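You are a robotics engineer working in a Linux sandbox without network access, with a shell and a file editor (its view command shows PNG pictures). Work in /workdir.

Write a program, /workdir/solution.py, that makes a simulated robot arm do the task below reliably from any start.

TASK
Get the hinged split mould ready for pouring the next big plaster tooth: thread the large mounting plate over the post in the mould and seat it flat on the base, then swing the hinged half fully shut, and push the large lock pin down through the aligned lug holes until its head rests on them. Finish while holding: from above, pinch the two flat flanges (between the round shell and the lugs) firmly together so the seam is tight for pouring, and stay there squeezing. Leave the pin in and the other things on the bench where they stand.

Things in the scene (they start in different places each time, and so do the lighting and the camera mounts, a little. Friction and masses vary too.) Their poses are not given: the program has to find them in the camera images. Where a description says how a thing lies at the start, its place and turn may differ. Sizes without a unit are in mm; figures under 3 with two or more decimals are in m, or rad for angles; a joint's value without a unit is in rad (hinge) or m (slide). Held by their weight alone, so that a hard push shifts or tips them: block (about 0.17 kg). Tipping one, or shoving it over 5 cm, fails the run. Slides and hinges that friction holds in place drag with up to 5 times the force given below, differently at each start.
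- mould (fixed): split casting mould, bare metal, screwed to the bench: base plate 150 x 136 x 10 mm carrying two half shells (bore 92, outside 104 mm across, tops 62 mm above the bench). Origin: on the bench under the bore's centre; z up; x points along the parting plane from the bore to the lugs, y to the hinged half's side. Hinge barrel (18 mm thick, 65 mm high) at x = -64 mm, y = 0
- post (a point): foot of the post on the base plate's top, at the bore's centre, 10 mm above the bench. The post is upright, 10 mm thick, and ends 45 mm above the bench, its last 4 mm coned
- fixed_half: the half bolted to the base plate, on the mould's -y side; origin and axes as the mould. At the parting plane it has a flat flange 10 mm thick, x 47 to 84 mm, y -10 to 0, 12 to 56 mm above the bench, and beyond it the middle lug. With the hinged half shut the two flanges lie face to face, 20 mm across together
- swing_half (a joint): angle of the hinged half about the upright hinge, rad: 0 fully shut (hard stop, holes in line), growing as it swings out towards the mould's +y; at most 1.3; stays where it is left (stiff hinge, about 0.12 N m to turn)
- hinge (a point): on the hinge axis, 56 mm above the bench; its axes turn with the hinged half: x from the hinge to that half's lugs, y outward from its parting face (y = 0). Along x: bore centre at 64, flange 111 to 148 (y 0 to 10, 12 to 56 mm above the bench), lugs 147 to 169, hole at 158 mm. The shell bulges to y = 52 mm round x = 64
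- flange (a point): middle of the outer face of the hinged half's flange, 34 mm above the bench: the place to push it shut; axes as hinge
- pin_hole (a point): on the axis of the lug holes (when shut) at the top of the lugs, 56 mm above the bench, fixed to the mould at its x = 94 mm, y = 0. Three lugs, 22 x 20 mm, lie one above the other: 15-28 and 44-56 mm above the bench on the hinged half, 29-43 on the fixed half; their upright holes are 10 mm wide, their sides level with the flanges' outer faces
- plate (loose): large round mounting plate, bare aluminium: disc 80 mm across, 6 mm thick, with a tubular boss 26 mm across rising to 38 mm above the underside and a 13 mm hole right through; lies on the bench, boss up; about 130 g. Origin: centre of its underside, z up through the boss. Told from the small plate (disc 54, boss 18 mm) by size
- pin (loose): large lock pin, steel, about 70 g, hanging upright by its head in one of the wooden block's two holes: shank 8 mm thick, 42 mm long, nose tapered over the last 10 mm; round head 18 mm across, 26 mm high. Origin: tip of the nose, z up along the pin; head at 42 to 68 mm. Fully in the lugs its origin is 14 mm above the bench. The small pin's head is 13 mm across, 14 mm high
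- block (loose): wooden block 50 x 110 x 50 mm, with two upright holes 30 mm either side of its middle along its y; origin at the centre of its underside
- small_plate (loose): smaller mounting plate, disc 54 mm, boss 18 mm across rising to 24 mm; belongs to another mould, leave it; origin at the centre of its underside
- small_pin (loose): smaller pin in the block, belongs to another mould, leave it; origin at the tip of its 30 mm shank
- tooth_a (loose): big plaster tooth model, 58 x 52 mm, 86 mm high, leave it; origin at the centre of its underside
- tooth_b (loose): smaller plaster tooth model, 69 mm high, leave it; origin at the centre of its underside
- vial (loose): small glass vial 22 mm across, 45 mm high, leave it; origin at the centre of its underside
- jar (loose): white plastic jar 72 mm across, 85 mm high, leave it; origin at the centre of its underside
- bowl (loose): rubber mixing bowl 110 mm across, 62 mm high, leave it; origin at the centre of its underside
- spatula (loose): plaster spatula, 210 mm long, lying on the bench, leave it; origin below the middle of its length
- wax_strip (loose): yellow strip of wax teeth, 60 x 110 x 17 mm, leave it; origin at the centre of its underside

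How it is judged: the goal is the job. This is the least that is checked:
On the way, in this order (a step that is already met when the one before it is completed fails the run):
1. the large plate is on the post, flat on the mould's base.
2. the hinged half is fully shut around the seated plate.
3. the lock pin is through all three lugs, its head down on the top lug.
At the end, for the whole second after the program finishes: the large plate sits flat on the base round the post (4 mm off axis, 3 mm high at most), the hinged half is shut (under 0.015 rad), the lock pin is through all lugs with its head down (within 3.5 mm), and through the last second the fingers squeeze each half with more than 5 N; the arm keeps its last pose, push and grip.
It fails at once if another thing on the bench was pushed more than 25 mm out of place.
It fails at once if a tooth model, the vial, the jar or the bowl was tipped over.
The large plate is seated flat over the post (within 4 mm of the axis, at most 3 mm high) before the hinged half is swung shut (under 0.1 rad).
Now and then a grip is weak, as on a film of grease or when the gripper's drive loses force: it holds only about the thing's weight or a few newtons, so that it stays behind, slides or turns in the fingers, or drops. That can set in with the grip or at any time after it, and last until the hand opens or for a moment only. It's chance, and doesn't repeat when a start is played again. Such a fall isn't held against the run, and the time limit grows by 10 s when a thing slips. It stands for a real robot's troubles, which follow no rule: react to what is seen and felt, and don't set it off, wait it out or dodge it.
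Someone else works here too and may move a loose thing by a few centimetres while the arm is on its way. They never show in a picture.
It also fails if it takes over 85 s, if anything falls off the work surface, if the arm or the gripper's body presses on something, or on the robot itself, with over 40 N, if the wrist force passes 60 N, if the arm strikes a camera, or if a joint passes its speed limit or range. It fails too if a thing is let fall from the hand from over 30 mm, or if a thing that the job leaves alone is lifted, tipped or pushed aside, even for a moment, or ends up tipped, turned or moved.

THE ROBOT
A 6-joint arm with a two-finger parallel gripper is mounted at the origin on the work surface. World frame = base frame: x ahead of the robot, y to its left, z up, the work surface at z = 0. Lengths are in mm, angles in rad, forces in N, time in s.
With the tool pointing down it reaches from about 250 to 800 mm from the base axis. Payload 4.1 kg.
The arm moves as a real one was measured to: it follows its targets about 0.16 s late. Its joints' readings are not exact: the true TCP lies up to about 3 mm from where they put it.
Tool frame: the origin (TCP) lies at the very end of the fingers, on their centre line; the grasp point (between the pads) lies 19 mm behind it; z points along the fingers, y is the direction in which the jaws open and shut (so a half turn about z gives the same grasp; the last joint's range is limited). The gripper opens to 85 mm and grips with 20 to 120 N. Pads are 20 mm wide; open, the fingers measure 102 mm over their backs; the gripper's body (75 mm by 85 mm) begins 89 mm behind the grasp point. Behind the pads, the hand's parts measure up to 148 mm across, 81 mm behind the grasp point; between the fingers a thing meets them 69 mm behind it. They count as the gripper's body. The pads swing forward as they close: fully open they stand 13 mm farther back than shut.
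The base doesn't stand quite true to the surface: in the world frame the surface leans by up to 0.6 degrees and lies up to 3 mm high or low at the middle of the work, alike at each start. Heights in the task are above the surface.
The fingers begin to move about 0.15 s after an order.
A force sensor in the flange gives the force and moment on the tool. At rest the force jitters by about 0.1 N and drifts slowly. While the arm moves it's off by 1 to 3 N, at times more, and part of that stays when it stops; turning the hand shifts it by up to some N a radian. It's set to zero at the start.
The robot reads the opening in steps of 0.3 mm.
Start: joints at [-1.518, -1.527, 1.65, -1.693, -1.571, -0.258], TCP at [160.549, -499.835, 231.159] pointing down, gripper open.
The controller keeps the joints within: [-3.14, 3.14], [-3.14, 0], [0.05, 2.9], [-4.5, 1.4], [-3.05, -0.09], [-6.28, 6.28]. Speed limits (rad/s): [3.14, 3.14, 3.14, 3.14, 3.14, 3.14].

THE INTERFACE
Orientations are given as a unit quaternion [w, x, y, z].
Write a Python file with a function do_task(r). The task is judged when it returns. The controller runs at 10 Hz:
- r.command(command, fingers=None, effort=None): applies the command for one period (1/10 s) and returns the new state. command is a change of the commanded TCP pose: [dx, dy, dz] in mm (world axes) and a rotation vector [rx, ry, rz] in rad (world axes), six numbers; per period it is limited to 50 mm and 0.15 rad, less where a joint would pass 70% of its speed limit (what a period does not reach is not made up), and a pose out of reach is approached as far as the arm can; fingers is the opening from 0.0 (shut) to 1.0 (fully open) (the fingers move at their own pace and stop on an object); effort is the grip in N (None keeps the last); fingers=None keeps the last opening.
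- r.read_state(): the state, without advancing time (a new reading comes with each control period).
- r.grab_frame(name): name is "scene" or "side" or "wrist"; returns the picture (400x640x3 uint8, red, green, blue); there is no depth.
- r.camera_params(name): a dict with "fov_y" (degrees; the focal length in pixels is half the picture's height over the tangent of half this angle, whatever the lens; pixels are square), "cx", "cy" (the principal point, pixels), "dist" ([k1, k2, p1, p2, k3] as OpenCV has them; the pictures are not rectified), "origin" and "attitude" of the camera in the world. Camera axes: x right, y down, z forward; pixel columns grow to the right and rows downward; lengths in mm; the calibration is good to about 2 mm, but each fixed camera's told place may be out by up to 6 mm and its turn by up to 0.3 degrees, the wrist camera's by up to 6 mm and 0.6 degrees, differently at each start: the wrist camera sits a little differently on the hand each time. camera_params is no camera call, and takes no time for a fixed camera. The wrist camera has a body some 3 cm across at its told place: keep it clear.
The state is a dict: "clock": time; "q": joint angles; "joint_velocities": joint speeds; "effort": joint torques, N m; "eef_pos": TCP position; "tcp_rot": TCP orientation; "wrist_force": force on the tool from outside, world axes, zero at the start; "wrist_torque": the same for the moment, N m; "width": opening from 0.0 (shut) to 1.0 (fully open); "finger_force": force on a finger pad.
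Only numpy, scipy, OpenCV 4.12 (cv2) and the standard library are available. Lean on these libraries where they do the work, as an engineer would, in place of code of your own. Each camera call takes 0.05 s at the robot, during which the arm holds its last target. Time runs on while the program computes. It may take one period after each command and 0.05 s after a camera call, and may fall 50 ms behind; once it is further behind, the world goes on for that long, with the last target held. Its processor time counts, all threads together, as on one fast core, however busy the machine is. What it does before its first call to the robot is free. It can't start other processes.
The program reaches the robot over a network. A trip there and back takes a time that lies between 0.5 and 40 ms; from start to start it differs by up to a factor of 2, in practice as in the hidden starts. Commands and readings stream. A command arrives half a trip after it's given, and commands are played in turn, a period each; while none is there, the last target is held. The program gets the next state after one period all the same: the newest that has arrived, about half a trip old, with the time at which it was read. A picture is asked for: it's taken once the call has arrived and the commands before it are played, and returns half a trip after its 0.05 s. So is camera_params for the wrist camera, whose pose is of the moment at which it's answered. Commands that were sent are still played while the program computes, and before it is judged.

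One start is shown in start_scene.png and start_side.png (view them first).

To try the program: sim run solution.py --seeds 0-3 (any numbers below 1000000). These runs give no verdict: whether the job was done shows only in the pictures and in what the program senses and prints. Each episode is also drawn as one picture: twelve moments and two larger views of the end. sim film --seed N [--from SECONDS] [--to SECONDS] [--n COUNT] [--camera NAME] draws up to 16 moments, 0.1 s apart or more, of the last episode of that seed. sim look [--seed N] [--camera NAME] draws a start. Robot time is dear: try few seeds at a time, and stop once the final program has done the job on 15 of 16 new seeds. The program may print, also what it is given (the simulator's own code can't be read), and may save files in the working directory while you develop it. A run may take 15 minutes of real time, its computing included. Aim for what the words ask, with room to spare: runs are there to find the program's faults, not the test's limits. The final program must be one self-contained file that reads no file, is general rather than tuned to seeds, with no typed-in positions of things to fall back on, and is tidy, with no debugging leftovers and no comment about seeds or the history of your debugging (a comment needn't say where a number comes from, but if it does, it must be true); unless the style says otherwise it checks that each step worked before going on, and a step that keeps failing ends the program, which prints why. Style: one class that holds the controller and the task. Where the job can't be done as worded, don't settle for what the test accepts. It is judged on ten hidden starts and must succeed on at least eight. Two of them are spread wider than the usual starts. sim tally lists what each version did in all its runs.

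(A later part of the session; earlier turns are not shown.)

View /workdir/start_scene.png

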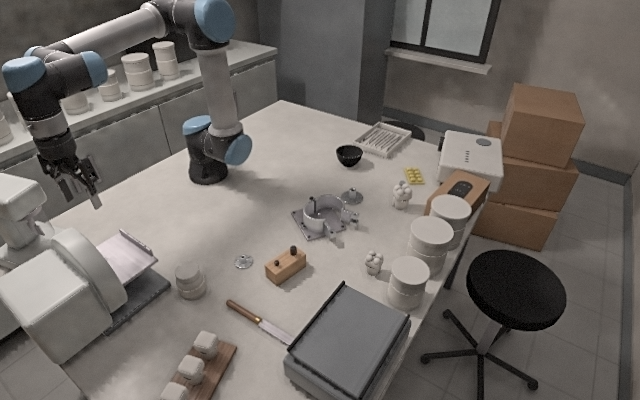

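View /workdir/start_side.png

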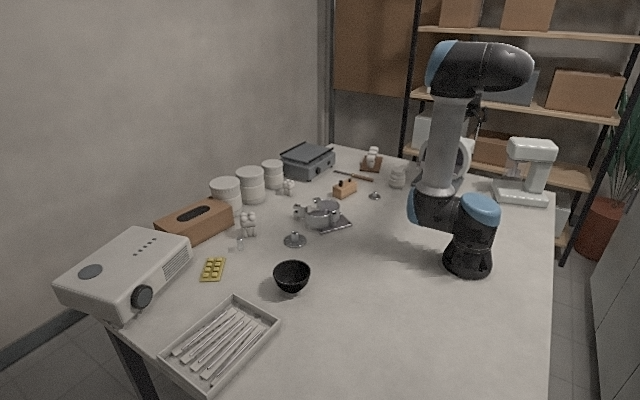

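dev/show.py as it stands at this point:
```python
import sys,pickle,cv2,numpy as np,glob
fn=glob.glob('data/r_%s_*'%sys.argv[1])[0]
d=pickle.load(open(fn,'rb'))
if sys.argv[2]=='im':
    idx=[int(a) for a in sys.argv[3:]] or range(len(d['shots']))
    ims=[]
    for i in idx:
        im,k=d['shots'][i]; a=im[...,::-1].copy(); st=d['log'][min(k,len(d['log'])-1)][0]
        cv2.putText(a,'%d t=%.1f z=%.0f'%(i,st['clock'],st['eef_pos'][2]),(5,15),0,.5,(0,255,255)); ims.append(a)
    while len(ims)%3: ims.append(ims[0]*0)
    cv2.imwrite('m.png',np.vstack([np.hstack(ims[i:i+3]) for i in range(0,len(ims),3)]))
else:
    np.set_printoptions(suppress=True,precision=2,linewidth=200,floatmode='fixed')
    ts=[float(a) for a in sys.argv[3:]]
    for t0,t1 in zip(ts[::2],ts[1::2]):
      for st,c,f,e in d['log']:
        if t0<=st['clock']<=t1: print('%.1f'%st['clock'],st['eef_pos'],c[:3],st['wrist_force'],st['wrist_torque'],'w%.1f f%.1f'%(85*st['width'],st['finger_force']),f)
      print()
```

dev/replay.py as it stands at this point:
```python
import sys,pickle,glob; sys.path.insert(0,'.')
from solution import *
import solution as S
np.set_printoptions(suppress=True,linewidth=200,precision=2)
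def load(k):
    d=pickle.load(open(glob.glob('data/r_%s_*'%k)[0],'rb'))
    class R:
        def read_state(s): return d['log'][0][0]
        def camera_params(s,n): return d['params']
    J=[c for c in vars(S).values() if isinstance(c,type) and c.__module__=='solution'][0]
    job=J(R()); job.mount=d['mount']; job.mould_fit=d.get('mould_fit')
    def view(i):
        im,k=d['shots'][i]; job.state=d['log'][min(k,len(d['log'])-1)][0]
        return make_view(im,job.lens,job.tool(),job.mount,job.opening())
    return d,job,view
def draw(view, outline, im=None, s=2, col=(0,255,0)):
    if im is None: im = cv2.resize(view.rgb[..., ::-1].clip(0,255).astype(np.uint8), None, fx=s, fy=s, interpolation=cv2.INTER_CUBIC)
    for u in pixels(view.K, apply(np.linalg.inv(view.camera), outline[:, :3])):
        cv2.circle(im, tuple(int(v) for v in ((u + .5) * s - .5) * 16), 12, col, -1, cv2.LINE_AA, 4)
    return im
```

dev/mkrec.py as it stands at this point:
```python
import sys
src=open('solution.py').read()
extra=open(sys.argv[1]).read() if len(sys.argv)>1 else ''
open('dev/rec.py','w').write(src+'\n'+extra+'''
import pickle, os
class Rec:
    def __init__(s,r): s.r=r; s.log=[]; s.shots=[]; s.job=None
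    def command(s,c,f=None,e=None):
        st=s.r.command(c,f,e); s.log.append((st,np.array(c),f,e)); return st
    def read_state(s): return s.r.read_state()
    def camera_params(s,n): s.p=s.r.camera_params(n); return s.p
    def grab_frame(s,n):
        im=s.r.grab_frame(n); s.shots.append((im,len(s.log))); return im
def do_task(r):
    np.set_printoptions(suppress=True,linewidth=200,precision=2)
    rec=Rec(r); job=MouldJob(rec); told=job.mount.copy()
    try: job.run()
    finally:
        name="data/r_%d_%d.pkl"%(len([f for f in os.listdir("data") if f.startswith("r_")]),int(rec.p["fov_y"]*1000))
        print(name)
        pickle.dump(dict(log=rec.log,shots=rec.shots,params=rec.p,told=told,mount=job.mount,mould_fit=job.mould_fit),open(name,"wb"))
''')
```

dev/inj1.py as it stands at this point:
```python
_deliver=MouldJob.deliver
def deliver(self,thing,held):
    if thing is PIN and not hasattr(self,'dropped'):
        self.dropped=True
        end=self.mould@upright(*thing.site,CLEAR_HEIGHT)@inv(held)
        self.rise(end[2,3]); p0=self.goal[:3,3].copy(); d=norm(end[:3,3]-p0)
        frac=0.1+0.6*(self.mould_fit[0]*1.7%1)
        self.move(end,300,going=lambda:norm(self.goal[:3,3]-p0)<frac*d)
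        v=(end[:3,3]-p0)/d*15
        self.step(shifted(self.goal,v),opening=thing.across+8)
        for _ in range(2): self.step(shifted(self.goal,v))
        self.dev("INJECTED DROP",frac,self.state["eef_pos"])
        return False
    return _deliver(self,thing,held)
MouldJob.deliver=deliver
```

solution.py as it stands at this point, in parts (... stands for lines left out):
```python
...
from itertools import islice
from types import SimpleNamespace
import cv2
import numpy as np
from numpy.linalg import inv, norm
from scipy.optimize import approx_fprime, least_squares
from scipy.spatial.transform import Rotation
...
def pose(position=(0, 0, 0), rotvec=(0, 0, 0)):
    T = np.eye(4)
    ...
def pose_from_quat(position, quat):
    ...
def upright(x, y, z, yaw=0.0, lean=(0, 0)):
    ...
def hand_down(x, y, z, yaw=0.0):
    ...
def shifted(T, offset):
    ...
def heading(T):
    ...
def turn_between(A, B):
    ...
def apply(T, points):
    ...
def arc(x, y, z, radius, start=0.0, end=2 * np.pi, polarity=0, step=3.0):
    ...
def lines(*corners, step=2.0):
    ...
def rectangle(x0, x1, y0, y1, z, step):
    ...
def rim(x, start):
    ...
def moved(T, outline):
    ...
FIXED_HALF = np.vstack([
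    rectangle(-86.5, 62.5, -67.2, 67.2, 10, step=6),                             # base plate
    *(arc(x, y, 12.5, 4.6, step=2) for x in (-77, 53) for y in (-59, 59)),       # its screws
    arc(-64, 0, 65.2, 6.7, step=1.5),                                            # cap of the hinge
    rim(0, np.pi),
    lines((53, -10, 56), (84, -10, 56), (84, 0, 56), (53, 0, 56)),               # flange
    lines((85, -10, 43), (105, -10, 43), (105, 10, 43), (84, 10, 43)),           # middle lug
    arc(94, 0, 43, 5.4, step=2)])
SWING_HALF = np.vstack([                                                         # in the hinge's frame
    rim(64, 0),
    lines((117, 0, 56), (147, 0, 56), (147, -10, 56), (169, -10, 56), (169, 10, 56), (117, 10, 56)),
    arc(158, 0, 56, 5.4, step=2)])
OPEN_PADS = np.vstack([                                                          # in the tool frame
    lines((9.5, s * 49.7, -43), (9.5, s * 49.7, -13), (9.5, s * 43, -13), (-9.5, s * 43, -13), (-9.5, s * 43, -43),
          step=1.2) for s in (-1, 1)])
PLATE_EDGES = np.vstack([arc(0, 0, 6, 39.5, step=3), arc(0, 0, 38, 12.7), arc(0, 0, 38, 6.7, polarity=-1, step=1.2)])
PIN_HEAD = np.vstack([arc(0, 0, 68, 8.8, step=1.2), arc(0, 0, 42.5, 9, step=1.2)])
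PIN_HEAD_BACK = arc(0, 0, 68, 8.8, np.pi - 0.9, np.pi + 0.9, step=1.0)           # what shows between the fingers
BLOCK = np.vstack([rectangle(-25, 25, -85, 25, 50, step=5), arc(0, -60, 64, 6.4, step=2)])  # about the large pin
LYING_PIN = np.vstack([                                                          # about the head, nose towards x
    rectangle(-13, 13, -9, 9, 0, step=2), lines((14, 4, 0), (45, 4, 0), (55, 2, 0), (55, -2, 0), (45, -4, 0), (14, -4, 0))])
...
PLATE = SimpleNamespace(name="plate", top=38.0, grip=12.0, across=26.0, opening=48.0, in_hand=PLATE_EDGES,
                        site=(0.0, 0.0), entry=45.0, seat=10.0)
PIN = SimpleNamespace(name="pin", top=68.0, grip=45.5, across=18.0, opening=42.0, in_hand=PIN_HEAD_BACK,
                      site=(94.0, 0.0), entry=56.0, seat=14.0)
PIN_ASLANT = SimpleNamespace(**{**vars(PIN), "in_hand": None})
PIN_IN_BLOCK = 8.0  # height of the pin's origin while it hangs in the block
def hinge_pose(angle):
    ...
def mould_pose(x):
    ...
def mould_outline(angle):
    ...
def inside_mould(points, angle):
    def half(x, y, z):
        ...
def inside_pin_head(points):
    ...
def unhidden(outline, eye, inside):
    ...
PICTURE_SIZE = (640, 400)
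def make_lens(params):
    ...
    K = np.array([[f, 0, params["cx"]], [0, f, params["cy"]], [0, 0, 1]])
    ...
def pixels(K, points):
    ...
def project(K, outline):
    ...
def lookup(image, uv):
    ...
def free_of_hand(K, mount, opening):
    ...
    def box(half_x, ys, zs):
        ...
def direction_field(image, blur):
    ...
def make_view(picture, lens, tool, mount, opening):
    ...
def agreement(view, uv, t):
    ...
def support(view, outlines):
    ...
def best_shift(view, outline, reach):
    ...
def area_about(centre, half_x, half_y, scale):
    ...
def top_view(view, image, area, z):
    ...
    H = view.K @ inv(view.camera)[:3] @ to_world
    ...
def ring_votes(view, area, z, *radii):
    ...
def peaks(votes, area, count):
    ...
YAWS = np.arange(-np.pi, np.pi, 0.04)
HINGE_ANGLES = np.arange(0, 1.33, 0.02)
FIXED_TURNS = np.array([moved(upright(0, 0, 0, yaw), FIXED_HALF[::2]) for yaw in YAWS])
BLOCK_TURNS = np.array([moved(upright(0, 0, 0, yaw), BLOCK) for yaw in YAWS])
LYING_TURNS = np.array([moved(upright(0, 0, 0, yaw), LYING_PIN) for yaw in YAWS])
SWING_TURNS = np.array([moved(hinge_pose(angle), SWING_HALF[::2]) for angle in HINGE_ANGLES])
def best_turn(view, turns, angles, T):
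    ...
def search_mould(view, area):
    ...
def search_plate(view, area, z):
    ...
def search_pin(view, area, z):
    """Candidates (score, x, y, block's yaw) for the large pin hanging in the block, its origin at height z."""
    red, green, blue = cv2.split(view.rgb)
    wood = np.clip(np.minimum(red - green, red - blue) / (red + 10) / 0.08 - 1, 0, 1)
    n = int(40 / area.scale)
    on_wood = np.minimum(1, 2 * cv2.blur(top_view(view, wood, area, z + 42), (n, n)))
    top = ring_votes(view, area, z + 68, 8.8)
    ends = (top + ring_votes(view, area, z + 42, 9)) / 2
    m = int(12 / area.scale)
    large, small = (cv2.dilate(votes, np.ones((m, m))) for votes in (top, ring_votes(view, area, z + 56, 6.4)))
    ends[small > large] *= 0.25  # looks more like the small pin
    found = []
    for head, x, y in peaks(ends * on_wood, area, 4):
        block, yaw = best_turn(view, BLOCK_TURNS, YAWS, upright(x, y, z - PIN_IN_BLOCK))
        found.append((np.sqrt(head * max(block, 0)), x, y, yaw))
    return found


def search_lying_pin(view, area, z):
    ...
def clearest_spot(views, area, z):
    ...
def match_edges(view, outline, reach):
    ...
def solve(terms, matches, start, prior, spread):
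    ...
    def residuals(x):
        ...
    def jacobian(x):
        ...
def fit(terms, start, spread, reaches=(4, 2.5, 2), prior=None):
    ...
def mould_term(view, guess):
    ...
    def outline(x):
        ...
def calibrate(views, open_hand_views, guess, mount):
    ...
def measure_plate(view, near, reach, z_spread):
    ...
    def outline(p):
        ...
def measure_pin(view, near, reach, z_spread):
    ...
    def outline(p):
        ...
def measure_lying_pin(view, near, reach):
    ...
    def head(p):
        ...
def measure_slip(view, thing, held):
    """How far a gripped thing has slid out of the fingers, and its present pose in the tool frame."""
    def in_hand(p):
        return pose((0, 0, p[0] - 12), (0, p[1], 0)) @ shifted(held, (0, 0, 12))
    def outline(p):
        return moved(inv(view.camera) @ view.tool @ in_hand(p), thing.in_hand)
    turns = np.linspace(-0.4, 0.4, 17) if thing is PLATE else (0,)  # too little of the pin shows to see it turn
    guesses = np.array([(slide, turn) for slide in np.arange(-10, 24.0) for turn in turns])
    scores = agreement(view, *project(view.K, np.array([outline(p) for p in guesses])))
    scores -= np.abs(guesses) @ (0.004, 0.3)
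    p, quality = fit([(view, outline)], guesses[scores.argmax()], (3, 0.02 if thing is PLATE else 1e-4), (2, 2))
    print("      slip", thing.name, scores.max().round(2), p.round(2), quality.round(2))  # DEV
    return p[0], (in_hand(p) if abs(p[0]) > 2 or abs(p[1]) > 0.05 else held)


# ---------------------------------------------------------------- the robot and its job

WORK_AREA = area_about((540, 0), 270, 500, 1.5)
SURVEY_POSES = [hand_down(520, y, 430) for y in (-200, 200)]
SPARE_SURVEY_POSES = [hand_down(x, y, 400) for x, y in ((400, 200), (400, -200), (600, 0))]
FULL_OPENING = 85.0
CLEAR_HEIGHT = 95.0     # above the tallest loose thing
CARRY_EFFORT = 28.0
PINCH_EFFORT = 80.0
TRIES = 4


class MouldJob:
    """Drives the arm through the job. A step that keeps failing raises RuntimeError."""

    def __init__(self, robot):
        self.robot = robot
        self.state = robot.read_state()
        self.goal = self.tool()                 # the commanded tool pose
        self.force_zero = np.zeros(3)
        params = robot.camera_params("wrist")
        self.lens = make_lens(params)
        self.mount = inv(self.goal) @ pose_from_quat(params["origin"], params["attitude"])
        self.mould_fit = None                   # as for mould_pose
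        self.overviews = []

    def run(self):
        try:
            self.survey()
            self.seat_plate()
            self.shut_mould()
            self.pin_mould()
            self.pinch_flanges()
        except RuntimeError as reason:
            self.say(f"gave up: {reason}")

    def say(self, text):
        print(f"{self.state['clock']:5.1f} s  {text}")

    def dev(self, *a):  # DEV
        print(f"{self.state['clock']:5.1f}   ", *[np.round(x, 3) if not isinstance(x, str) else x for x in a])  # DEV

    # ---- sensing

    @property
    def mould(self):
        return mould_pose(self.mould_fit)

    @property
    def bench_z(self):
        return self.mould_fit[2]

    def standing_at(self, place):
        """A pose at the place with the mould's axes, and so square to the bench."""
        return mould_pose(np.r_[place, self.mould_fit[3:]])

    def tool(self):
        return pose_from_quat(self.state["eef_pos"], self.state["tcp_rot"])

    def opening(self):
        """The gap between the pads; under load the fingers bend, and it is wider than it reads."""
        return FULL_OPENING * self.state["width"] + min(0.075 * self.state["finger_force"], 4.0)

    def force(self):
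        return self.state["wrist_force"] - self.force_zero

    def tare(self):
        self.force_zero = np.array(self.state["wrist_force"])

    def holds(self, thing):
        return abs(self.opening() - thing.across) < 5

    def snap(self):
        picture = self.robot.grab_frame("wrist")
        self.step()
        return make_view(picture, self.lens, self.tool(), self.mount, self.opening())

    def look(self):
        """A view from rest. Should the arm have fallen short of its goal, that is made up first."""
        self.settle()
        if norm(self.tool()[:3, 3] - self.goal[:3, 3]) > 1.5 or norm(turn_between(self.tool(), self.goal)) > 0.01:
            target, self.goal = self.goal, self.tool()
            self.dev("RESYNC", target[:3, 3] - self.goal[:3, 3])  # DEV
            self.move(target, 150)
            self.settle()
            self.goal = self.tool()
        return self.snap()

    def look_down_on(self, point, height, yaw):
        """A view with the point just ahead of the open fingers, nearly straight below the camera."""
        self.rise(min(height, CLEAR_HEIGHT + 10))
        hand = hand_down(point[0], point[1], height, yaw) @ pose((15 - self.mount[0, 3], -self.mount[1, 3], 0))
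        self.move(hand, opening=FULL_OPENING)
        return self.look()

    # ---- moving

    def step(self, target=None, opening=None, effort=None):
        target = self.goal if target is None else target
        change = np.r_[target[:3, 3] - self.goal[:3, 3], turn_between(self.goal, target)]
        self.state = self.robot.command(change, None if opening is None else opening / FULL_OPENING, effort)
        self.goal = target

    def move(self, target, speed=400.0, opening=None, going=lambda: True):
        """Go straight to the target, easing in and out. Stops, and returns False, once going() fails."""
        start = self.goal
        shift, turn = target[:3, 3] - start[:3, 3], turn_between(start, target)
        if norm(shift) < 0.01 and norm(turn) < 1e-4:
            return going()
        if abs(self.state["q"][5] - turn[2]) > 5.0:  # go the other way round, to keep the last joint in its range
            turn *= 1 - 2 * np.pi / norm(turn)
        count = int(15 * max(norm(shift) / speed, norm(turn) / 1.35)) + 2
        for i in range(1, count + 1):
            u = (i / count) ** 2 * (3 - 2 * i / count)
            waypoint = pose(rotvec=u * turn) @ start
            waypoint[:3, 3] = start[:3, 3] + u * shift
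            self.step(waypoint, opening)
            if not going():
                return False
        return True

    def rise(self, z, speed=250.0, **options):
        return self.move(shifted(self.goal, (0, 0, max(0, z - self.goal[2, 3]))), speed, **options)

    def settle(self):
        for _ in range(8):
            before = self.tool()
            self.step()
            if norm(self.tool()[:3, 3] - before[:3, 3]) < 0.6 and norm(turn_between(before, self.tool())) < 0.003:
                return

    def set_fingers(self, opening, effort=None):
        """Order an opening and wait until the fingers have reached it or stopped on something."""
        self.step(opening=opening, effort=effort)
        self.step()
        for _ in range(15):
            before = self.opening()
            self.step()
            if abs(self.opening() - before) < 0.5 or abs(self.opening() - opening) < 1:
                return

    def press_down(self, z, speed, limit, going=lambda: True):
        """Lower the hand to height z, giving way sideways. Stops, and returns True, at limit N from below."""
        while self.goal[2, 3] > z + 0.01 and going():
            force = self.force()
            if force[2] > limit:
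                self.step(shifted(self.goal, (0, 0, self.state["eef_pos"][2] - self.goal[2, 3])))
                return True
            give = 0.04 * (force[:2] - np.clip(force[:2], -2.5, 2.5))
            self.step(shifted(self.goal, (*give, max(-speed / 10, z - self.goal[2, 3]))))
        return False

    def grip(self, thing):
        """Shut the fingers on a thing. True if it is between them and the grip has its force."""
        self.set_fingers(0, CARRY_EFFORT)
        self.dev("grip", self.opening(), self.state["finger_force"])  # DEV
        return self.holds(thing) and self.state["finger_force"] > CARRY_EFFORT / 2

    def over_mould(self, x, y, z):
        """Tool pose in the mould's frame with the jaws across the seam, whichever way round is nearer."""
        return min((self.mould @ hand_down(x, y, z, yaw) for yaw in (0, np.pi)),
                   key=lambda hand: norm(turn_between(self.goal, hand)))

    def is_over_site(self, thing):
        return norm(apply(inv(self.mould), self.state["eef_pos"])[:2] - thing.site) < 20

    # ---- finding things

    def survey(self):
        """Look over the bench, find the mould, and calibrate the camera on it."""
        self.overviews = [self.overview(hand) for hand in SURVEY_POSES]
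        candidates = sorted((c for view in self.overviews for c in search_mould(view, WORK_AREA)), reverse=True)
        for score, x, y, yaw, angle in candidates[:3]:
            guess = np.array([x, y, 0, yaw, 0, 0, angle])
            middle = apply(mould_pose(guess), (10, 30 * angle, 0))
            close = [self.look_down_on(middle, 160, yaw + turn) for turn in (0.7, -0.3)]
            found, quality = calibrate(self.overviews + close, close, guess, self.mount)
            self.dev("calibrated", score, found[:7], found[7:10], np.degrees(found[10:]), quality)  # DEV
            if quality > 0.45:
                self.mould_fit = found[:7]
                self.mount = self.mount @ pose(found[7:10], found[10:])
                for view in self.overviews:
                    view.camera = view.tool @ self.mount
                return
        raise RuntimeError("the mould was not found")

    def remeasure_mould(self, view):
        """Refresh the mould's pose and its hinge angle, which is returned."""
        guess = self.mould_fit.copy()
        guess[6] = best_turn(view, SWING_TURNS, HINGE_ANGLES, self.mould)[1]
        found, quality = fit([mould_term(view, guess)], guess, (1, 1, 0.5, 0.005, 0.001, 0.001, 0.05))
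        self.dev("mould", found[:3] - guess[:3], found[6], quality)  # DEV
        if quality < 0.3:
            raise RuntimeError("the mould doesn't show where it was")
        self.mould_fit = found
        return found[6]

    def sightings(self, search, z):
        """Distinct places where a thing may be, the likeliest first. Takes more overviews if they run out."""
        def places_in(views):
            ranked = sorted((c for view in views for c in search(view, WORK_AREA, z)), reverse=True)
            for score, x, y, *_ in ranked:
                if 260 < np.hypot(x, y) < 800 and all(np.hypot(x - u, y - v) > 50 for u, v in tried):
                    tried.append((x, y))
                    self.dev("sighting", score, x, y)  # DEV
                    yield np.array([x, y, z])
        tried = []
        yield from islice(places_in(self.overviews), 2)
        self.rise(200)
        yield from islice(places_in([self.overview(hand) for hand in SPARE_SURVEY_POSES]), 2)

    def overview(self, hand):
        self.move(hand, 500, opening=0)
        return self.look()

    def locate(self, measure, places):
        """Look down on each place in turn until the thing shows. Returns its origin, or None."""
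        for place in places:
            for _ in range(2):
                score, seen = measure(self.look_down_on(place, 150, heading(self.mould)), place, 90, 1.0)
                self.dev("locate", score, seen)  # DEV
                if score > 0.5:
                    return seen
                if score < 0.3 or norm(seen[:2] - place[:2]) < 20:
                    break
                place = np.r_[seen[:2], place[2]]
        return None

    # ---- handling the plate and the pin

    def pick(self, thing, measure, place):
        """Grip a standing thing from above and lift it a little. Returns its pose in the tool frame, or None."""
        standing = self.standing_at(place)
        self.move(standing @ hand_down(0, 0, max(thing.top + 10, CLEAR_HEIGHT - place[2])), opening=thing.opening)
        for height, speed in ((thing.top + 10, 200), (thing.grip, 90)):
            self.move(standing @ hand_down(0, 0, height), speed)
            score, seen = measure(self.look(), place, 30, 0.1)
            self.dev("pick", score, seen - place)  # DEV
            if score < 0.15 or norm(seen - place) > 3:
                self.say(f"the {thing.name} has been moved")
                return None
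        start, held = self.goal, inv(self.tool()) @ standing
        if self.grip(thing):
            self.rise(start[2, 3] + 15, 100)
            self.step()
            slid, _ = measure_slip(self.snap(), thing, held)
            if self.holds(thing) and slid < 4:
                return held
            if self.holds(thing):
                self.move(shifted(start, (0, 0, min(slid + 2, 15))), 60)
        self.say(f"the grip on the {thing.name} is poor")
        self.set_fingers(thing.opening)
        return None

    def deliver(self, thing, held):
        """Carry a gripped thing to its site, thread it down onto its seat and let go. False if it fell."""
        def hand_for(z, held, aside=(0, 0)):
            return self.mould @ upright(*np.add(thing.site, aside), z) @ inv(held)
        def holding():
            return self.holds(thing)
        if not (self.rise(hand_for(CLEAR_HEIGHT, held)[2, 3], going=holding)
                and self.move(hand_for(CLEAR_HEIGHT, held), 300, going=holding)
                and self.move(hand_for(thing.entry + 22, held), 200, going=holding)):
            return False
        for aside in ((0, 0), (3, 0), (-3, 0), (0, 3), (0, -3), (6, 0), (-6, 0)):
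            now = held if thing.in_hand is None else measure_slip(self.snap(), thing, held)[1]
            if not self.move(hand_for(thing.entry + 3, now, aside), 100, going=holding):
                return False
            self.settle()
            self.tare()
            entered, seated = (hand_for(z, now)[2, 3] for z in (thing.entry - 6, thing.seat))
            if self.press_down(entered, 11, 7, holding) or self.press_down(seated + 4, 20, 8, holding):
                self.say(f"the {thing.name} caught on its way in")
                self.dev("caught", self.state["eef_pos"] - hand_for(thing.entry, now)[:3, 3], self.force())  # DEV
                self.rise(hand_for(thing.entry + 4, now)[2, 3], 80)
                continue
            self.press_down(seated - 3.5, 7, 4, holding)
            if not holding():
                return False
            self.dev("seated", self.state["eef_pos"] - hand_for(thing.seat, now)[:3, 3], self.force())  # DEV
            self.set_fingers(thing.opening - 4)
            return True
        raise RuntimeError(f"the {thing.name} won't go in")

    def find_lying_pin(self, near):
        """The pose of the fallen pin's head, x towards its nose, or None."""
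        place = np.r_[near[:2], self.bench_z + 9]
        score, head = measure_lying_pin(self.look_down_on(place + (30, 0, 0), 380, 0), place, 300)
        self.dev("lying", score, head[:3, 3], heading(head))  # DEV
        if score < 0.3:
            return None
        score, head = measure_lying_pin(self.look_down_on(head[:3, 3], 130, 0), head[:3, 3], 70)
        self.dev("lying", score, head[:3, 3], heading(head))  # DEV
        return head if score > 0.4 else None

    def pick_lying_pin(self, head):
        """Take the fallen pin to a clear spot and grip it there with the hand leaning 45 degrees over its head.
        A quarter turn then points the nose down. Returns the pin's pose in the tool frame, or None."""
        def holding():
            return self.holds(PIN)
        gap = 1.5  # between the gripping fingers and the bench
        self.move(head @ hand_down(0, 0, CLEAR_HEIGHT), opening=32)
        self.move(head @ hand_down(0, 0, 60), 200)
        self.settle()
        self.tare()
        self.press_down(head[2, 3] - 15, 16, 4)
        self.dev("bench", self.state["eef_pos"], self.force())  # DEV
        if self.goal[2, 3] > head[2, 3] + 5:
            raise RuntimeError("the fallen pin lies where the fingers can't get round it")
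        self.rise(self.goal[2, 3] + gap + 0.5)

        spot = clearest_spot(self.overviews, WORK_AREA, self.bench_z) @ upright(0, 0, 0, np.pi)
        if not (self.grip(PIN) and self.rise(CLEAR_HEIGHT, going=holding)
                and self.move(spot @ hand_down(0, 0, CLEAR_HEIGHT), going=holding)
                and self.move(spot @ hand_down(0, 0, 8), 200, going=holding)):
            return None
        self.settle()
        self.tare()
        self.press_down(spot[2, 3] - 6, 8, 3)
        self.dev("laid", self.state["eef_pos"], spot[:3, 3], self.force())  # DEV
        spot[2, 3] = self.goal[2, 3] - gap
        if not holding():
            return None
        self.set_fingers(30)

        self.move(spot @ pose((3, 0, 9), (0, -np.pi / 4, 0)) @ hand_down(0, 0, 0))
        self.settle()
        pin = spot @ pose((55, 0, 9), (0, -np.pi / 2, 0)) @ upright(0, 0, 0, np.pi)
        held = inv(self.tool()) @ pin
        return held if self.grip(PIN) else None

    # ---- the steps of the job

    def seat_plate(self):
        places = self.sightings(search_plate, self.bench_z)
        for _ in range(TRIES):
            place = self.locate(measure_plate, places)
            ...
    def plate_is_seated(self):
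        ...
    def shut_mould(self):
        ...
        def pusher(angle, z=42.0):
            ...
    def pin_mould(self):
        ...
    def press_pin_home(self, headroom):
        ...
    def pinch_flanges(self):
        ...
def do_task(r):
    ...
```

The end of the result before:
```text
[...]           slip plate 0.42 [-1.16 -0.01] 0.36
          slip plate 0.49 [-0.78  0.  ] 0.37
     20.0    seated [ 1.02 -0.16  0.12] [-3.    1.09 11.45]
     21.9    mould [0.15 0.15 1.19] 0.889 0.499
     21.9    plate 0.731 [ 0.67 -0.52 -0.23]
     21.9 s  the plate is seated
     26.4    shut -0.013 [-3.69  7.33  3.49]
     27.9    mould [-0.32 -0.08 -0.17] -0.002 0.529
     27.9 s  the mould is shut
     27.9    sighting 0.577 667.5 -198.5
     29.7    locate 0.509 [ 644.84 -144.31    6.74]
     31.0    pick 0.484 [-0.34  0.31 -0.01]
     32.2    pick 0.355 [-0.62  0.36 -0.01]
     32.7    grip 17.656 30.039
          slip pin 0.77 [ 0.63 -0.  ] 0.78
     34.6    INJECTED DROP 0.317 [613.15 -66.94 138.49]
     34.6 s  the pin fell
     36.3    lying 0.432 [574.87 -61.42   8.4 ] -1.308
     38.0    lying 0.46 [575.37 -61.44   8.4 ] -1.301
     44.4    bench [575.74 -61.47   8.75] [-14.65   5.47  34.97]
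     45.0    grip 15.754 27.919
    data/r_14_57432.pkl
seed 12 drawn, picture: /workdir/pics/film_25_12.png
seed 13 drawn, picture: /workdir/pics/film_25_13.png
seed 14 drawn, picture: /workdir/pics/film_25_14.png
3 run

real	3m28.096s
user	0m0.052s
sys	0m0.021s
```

```bash
cd /workdir; python3 dev/show.py 14 log 44.2 45.6 48.6 50 | cut -c1-140; python3 - <<'E'
import pickle,glob,cv2,numpy as np
d=pickle.load(open(glob.glob('data/r_14_*')[0],'rb')); n=len(d['shots']); e=pickle.load(open(glob.glob('data/r_15_*')[0],'rb'))
ims=[d['shots'][i][0] for i in (0,n-6,n-1)]+[e['shots'][-1][0]]
ims=[cv2.resize(a[:300,100:540,::-1],None,fx=2,fy=2,interpolation=cv2.INTER_CUBIC) for a in ims]
cv2.imwrite('m.png',np.vstack([np.hstack(ims[:2]),np.hstack(ims[2:])]))
E
sim film --seed 14 --from 44.3 --to 49.5 --n 9 --camera wrist
```

View /workdir/m.png

View /workdir/pics/film_25_12.png

```text
44.3 [575.52 -61.47   8.85] [ 0.00  0.00 -1.60] [-7.59  3.28 22.30] [ 0.87  2.80 -0.08] w32.0 f11.3 None
44.4 [575.74 -61.47   8.75] [0.00 0.00 2.85] [-14.85   6.34  35.34] [ 1.55  5.23 -0.16] w32.0 f17.7 None
44.5 [575.52 -61.43   9.00] [0.00 0.00 1.00] [-4.84  2.55  9.70] [ 0.45  1.83 -0.03] w32.0 f5.0 None
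44.6 [575.41 -61.43   9.38] [0.00 0.00 1.00] [ 0.18  0.60 -1.02] [-0.00  0.03  0.01] w32.0 f0.0 None
44.7 [575.39 -61.44  10.21] [0.00 0.00 0.00] [ 0.37  0.42 -0.83] [-0.00  0.01  0.00] w32.0 f0.0 0.0
44.8 [575.39 -61.45  10.67] [0.00 0.00 0.00] [ 0.04  0.71 -0.85] [-0.01  0.02 -0.00] w27.3 f0.0 None
44.9 [575.47 -61.46  10.90] [0.00 0.00 0.00] [-1.02  0.81  2.78] [ 0.06  0.23 -0.00] w13.7 f28.4 None
45.0 [575.48 -61.47  10.96] [0.00 0.00 0.00] [0.02 0.34 0.74] [0.01 0.01 0.00] w13.7 f27.9 None
45.1 [575.92 -61.60  11.87] [0.00 0.00 4.66] [1.17 1.03 2.10] [-0.10 -0.30  0.02] w13.1 f27.7 None
45.2 [575.16 -61.37  14.10] [ 0.00  0.00 12.02] [ 0.18  1.12 -2.14] [0.00 0.03 0.02] w13.1 f26.8 None
45.3 [575.16 -61.38  22.32] [ 0.00  0.00 16.44] [-0.87  0.71 -2.53] [0.01 0.02 0.01] w13.1 f26.8 None
45.4 [575.32 -61.43  35.69] [ 0.00  0.00 17.91] [-0.13  0.19 -1.40] [0.01 0.01 0.00] w13.1 f26.8 None
45.5 [575.51 -61.49  51.97] [ 0.00  0.00 16.44] [ 0.33 -0.13 -2.39] [0.00 0.02 0.00] w13.1 f26.8 None
45.6 [575.63 -61.52  68.40] [ 0.00  0.00 12.02] [ 0.59  0.49 -1.17] [-0.01  0.04  0.00] w13.1 f26.8 None

48.7 [ 380.42 -258.97   94.12] [ 0.00  0.00 -3.74] [ 0.40  1.11 -0.80] [-0.04  0.02  0.02] w13.1 f26.8 None
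48.8 [ 379.91 -259.55   91.64] [ 0.00  0.00 -9.86] [0.91 1.26 0.44] [-0.01  0.02  0.01] w13.1 f26.8 None
48.9 [ 379.86 -259.84   84.81] [  0.00   0.00 -13.93] [-0.10  1.66  0.65] [-0.01  0.01 -0.02] w13.1 f26.8 None
49.0 [ 379.86 -259.94   73.53] [  0.00   0.00 -15.97] [0.16 0.19 1.13] [-0.03  0.01 -0.01] w13.1 f26.8 None
49.1 [ 379.86 -259.97   59.24] [  0.00   0.00 -15.97] [ 0.07  1.71 -1.93] [-0.00  0.01  0.01] w13.1 f26.8 None
49.2 [ 379.82 -259.94   43.87] [  0.00   0.00 -13.93] [ 0.64  1.71 -1.08] [-0.03 -0.00 -0.01] w13.1 f26.8 None
49.3 [ 379.74 -259.85   29.40] [ 0.00  0.00 -9.86] [ 0.13  0.77 -1.04] [ 0.01  0.00 -0.00] w13.1 f26.8 None
49.4 [ 379.61 -259.71   17.87] [ 0.00  0.00 -3.74] [-0.14  0.23 -1.85] [ 0.01  0.00 -0.01] w13.1 f26.8 None
49.5 [ 380.13 -260.39   11.97] [0.00 0.00 0.00] [-8.23  9.67 55.48] [ 2.68  2.58 -0.03] w13.1 f40.3 None

picture: /workdir/pics/part_1_14.png
```

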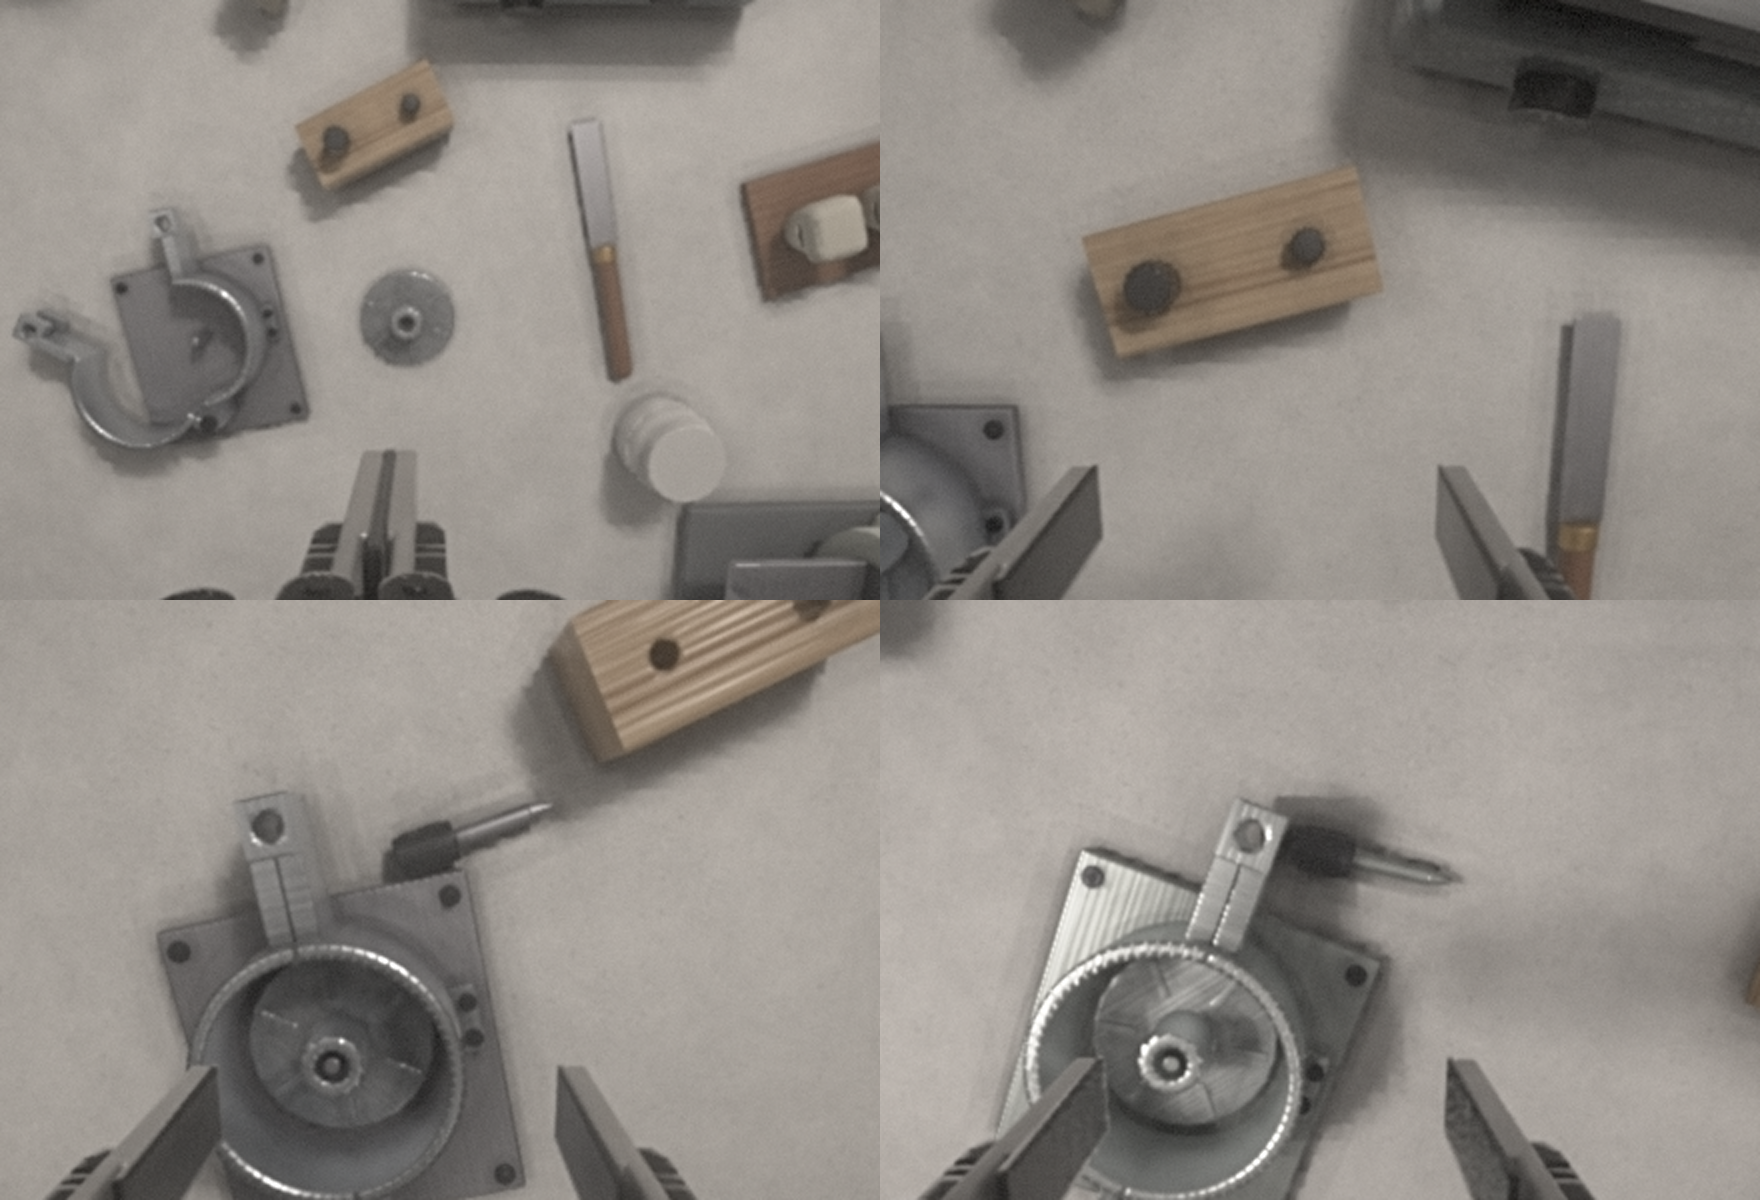

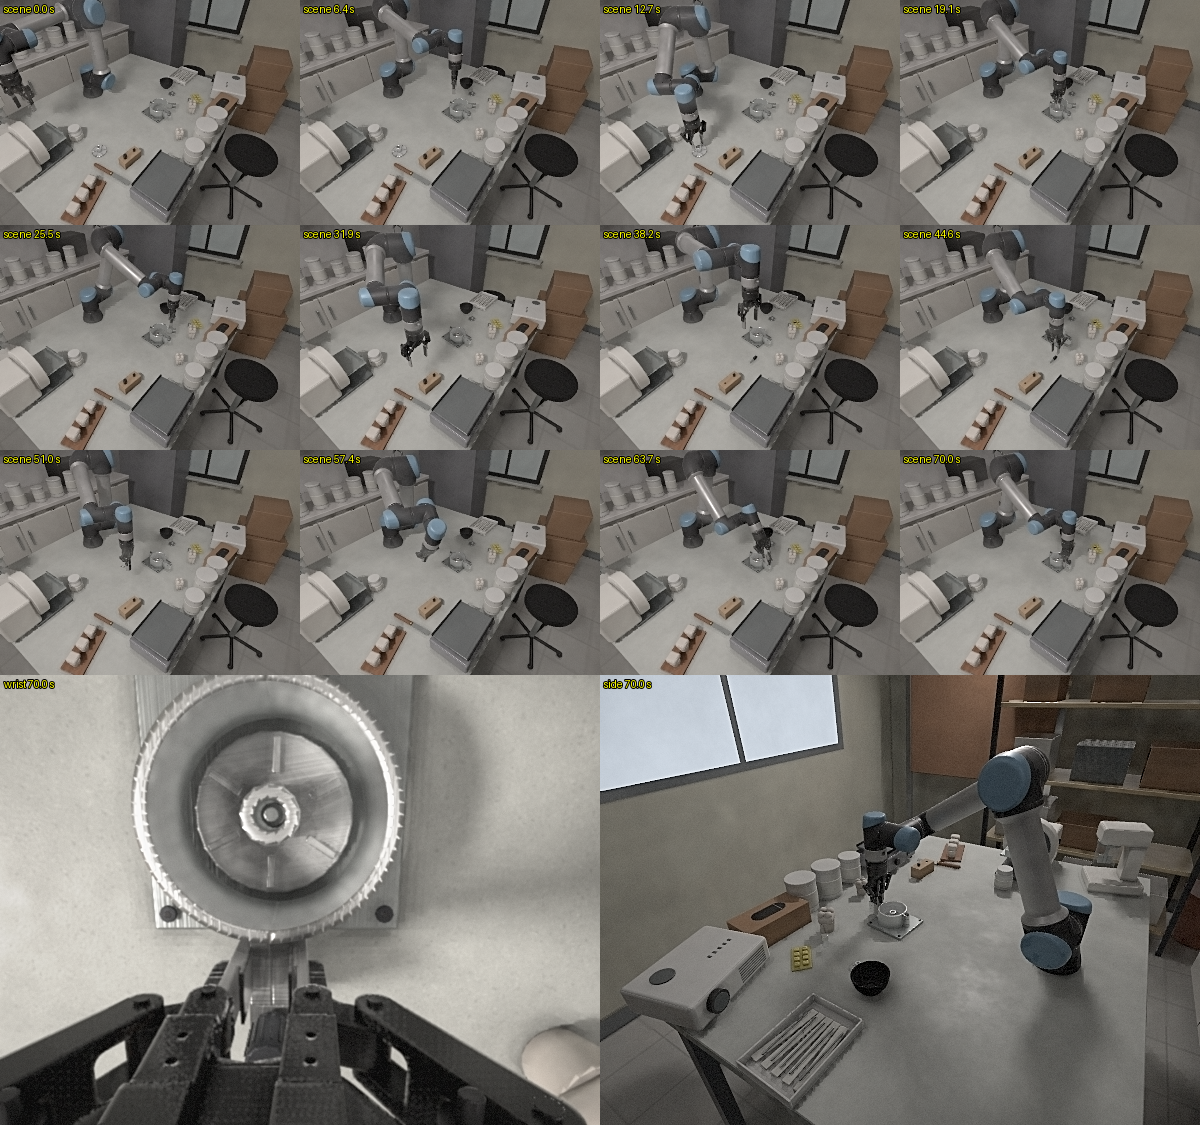

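```bash
cd /workdir; cat > dev/t9.py <<'E'
import sys; sys.path.insert(0,'dev')
from replay import *
for k in range(5,17):
    d,job,view=load(k); z=job.bench_z+8; L=d['log']
    # first overhead look at the block after the mould is shut
    idx=[i for i,(im,n) in enumerate(d['shots']) if 149<L[n-1][0]['eef_pos'][2]<151 and L[n-1][0]['clock']>26 and (view(i).rgb[...,0]-view(i).rgb[...,2]>40).sum()>3000]
    idx=[i for i in idx if abs(L[d['shots'][i+1][1]-1][0]['eef_pos'][2]-84)<4]
    v=view(idx[0]); near=np.r_[view(idx[0]+1).tool[:2,3],z]
    area=area_about(near,115,115,.8); c=sorted(search_pin(v,area,z),reverse=True)
    x,y,yaw=c[0][1:]; out=[]
    for p in ((x,y,0),apply(upright(x,y,0,yaw),(0,-60,0))):
        a=area_about(p,24,24,.8); out.append([ring_votes(v,a,z+h,r)[22:38,22:38].max() for h,r in ((68,8.8),(42,9),(56,6.4))])
    print(k,np.array([a[0] for a in c]),np.array(out).ravel(),best_turn(v,BLOCK_TURNS,YAWS,upright(x,y,z-8))[0].round(2))
E
python3 dev/t9.py
```

```text
5 [0.65 0.23 0.16 0.12] [0.75 0.67 0.37 0.58 0.63 0.76] 0.62
6 [0.68 0.24 0.22 0.16] [0.72 0.67 0.37 0.58 0.56 0.72] 0.69
7 [0.65 0.21 0.2  0.16] [0.73 0.69 0.38 0.58 0.64 0.7 ] 0.63
8 [0.76 0.22 0.18 0.18] [0.82 0.77 0.42 0.61 0.65 0.77] 0.76
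9 [0.68 0.32 0.2  0.14] [0.8  0.74 0.39 0.61 0.63 0.79] 0.63
Traceback (most recent call last):
  File "/workdir/dev/t9.py", line 8, in <module>
    v=view(idx[0]); near=np.r_[view(idx[0]+1).tool[:2,3],z]
           ~~~^^^
IndexError: list index out of range
```

```bash
cd /workdir; sed -i 's/ and (view(i).rgb\[...,0\]-view(i).rgb\[...,2\]>40).sum()>3000\]/ and i+1<len(d["shots"])]/' dev/t9.py; python3 dev/t9.py
```

```text
5 [0.65 0.23 0.16 0.12] [0.75 0.67 0.37 0.58 0.63 0.76] 0.62
6 [0.68 0.24 0.22 0.16] [0.72 0.67 0.37 0.58 0.56 0.72] 0.69
7 [0.65 0.21 0.2  0.16] [0.73 0.69 0.38 0.58 0.64 0.7 ] 0.63
8 [0.76 0.22 0.18 0.18] [0.82 0.77 0.42 0.61 0.65 0.77] 0.76
9 [0.68 0.32 0.2  0.14] [0.8  0.74 0.39 0.61 0.63 0.79] 0.63
10 [0.66 0.17 0.14 0.13] [0.75 0.7  0.37 0.63 0.64 0.7 ] 0.62
11 [0.69 0.15 0.13 0.11] [0.85 0.76 0.43 0.59 0.62 0.82] 0.62
12 [0.73 0.22 0.2  0.17] [0.81 0.75 0.38 0.63 0.67 0.76] 0.7
13 [0.7  0.41 0.16 0.14] [0.74 0.72 0.39 0.68 0.66 0.76] 0.69
14 [0.5  0.23 0.17 0.15] [0.54 0.44 0.3  0.59 0.61 0.67] 0.61
15 [0.69 0.28 0.14 0.14] [0.75 0.66 0.37 0.58 0.59 0.69] 0.7
16 [0.7  0.4  0.17 0.13] [0.75 0.73 0.39 0.67 0.67 0.76] 0.69
```

```bash
cd /workdir; python3 - <<'E'
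s=open('solution.py').read()
def rep(a,b):
    global s
    assert s.count(a)==1,(s.count(a),a)
    s=s.replace(a,b)
def between(a,b,new):
    global s
    i=s.index(a);j=s.index(b,i); s=s[:i]+new+s[j:]
rep('ends[small > large]','ends[small > 0.85 * large]')
between('    def pick_lying_pin','    # ---- the steps','''    def touch_down(self, z, speed):
        """Lower the hand until it meets something, but not below height z. Returns the height reached."""
        self.settle()
        self.tare()
        self.press_down(z, speed, 3.5)
        self.dev("touch", self.state["eef_pos"], self.force())  # DEV
        return self.goal[2, 3]

    def move_lying_pin(self, head):
        """Lay the fallen pin on a clear spot, nose towards the robot. Returns its head's pose there, or None."""
        def holding():
            return self.holds(PIN)
        self.move(head @ hand_down(0, 0, CLEAR_HEIGHT), opening=32)
        self.move(head @ hand_down(0, 0, 60), 200)
        height = self.touch_down(self.bench_z - 6, 15) - self.bench_z
        if height > 16:
            raise RuntimeError("the fallen pin lies where the fingers can't get round it")
        self.rise(self.goal[2, 3] + 2)
        spot = clearest_spot(self.overviews, WORK_AREA, self.bench_z) @ upright(0, 0, 0, np.pi)
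        if not (self.grip(PIN) and self.rise(CLEAR_HEIGHT, going=holding)
                and self.move(spot @ hand_down(0, 0, CLEAR_HEIGHT), going=holding)
                and self.move(spot @ hand_down(0, 0, height + 14), 200, going=holding)):
            return None
        self.touch_down(self.bench_z - 6, 12)
        if not holding():
            return None
        self.set_fingers(38)
        spot[2, 3] = self.touch_down(self.bench_z - 6, 10) + 9 + 1  # open this far, the tips stand 1 mm back
        self.rise(self.goal[2, 3] + 8)
        score, head = measure_lying_pin(self.look(), spot[:3, 3], 40)
        self.dev("laid", score, (inv(spot) @ head)[:3, 3], heading(inv(spot) @ head))  # DEV
        return head if score > 0.3 and norm(turn_between(spot, head)) < 0.4 else spot

    def pick_lying_pin(self, head):
        """Grip the fallen pin with the hand leaning 45 degrees over its head, so that a quarter turn of the
        hand will point the nose down. Returns the pin's pose in the tool frame, or None."""
        head = self.move_lying_pin(head)
        if head is None:
            return None
        self.move(head @ pose((3, 0, 0), (0, -np.pi / 4, 0)) @ hand_down(0, 0, 0))
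        self.settle()
        held = inv(self.tool()) @ head @ pose((55, 0, 0), (0, -np.pi / 2, 0)) @ upright(0, 0, 0, np.pi)
        return held if self.grip(PIN) else None

''')
open('solution.py','w').write(s)
E
cat > dev/t10.py <<'E'
import sys; sys.path.insert(0,'dev')
from replay import *
for k in range(5,17):
    d,job,view=load(k); z=job.bench_z; L=d['log']; out=[]
    for i,(im,n) in enumerate(d['shots']):
        if 100<L[n-1][0]['eef_pos'][2]<170 and 85*L[n-1][0]['width']>80:
            v=view(i); c=search_plate(v,area_about(v.camera[:3,3],200,300,1.0),z); out.append('/'.join('%.2f'%a[0] for a in c[:2]))
    print(k,*out)
E
python3 dev/t10.py
cat > dev/inj2.py <<'E'
_deliver=MouldJob.deliver
def deliver(self,thing,held):
    if thing is PLATE and not hasattr(self,'dropped'):
        self.dropped=True
        end=self.mould@upright(*thing.site,CLEAR_HEIGHT)@inv(held)
        self.rise(end[2,3]); p0=self.goal[:3,3].copy(); d=norm(end[:3,3]-p0)
        left=10+100*(self.mould_fit[0]*1.7%1)
        self.move(shifted(end,(p0-end[:3,3])/d*left),300)
        self.step(opening=thing.across+8)
        for _ in range(6): self.step()
        self.dev("INJECTED DROP",left,self.state["eef_pos"])
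        c=np.array(self.state["eef_pos"])
        self.look_down_on(c,150,heading(self.mould)); self.look_down_on(c+(0,60,0),150,heading(self.mould))
        raise RuntimeError("dev stop")
    return _deliver(self,thing,held)
MouldJob.deliver=deliver
E
python3 dev/mkrec.py dev/inj2.py; time sim run dev/rec.py --seeds 15-20 | grep -E "seed|INJ|data|locate"
```

```text
5 0.23/0.21 0.29/0.25 0.67/0.21 0.74/0.26 0.53/0.27
6 0.26/0.25 0.24/0.23 0.78/0.25 0.73/0.28 0.47/0.27
7 0.31/0.25 0.24/0.21 0.74/0.38 0.74/0.33 0.28/0.25
8 0.28/0.28 0.30/0.25 0.70/0.33 0.77/0.30 0.58/0.33
9 0.33/0.28 0.24/0.23 0.75/0.43 0.72/0.39 0.59/0.26
10 0.38/0.33 0.44/0.35 0.70/0.20 0.77/0.37 0.65/0.25
11 0.27/0.27 0.34/0.30 0.75/0.19 0.73/0.27 0.24/0.23
12 0.27/0.23 0.25/0.25 0.65/0.33 0.61/0.27 0.70/0.17 0.72/0.26 0.31/0.30 0.72/0.35 0.34/0.28 0.57/0.26 0.58/0.26
13 0.26/0.25 0.27/0.26 0.81/0.22 0.79/0.22 0.22/0.19 0.76/0.18 0.67/0.31 0.27/0.25 0.55/0.29 0.31/0.29 0.26/0.24 0.27/0.26
14 0.45/0.28 0.78/0.25 0.65/0.23 0.60/0.25 0.30/0.30 0.68/0.30
15 0.30/0.29 0.27/0.27 0.75/0.23 0.75/0.29 0.26/0.24 0.66/0.34
16 0.25/0.25 0.28/0.26 0.81/0.22 0.64/0.26 0.27/0.26 0.52/0.32
seed 15: ran (19.94 s, 0.42 s of it while the program computed)
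     10.2    locate 0.771 [449.14 255.25  -2.69]
     16.5    INJECTED DROP 102.676 [497.18  68.99 104.62]
    data/r_19_57432.pkl
seed 16: ran (20.94 s, 0.46 s of it while the program computed)
     10.7    locate 0.805 [ 571.74 -371.18   -5.61]
     17.5    INJECTED DROP 54.245 [ 585.47 -106.58  104.25]
    data/r_20_57432.pkl
seed 17: ran (19.33 s, 0.43 s of it while the program computed)
     10.1    locate 0.738 [ 446.   -181.52   -2.83]
     16.1    INJECTED DROP 91.368 [517.48 -72.83 105.37]
    data/r_17_57432.pkl
seed 18: ran (19.97 s, 0.42 s of it while the program computed)
     10.3    locate 0.694 [ 453.53 -182.78   -2.2 ]
     16.7    INJECTED DROP 70.216 [521.88 -11.   105.24]
    data/r_18_57432.pkl
seed 19: ran (20.76 s, 0.41 s of it while the program computed)
     10.5    locate 0.85 [ 466.11 -229.28   -4.45]
     17.3    INJECTED DROP 71.907 [579.23  46.11 104.74]
    data/r_22_57432.pkl
seed 20: ran (19.41 s, 0.46 s of it while the program computed)
     10.1    locate 0.753 [ 505.31 -131.88   -2.41]
     16.2    INJECTED DROP 35.707 [486.18  15.89 105.79]
    data/r_21_57432.pkl
seed 15 drawn, picture: /workdir/pics/film_31_15.png
seed 16 drawn, picture: /workdir/pics/film_31_16.png
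seed 17 drawn, picture: /workdir/pics/film_31_17.png
seed 18 drawn, picture: /workdir/pics/film_31_18.png
seed 19 drawn, picture: /workdir/pics/film_31_19.png
seed 20 drawn, picture: /workdir/pics/film_31_20.png

real	2m18.439s
user	0m0.065s
sys	0m0.017s
```

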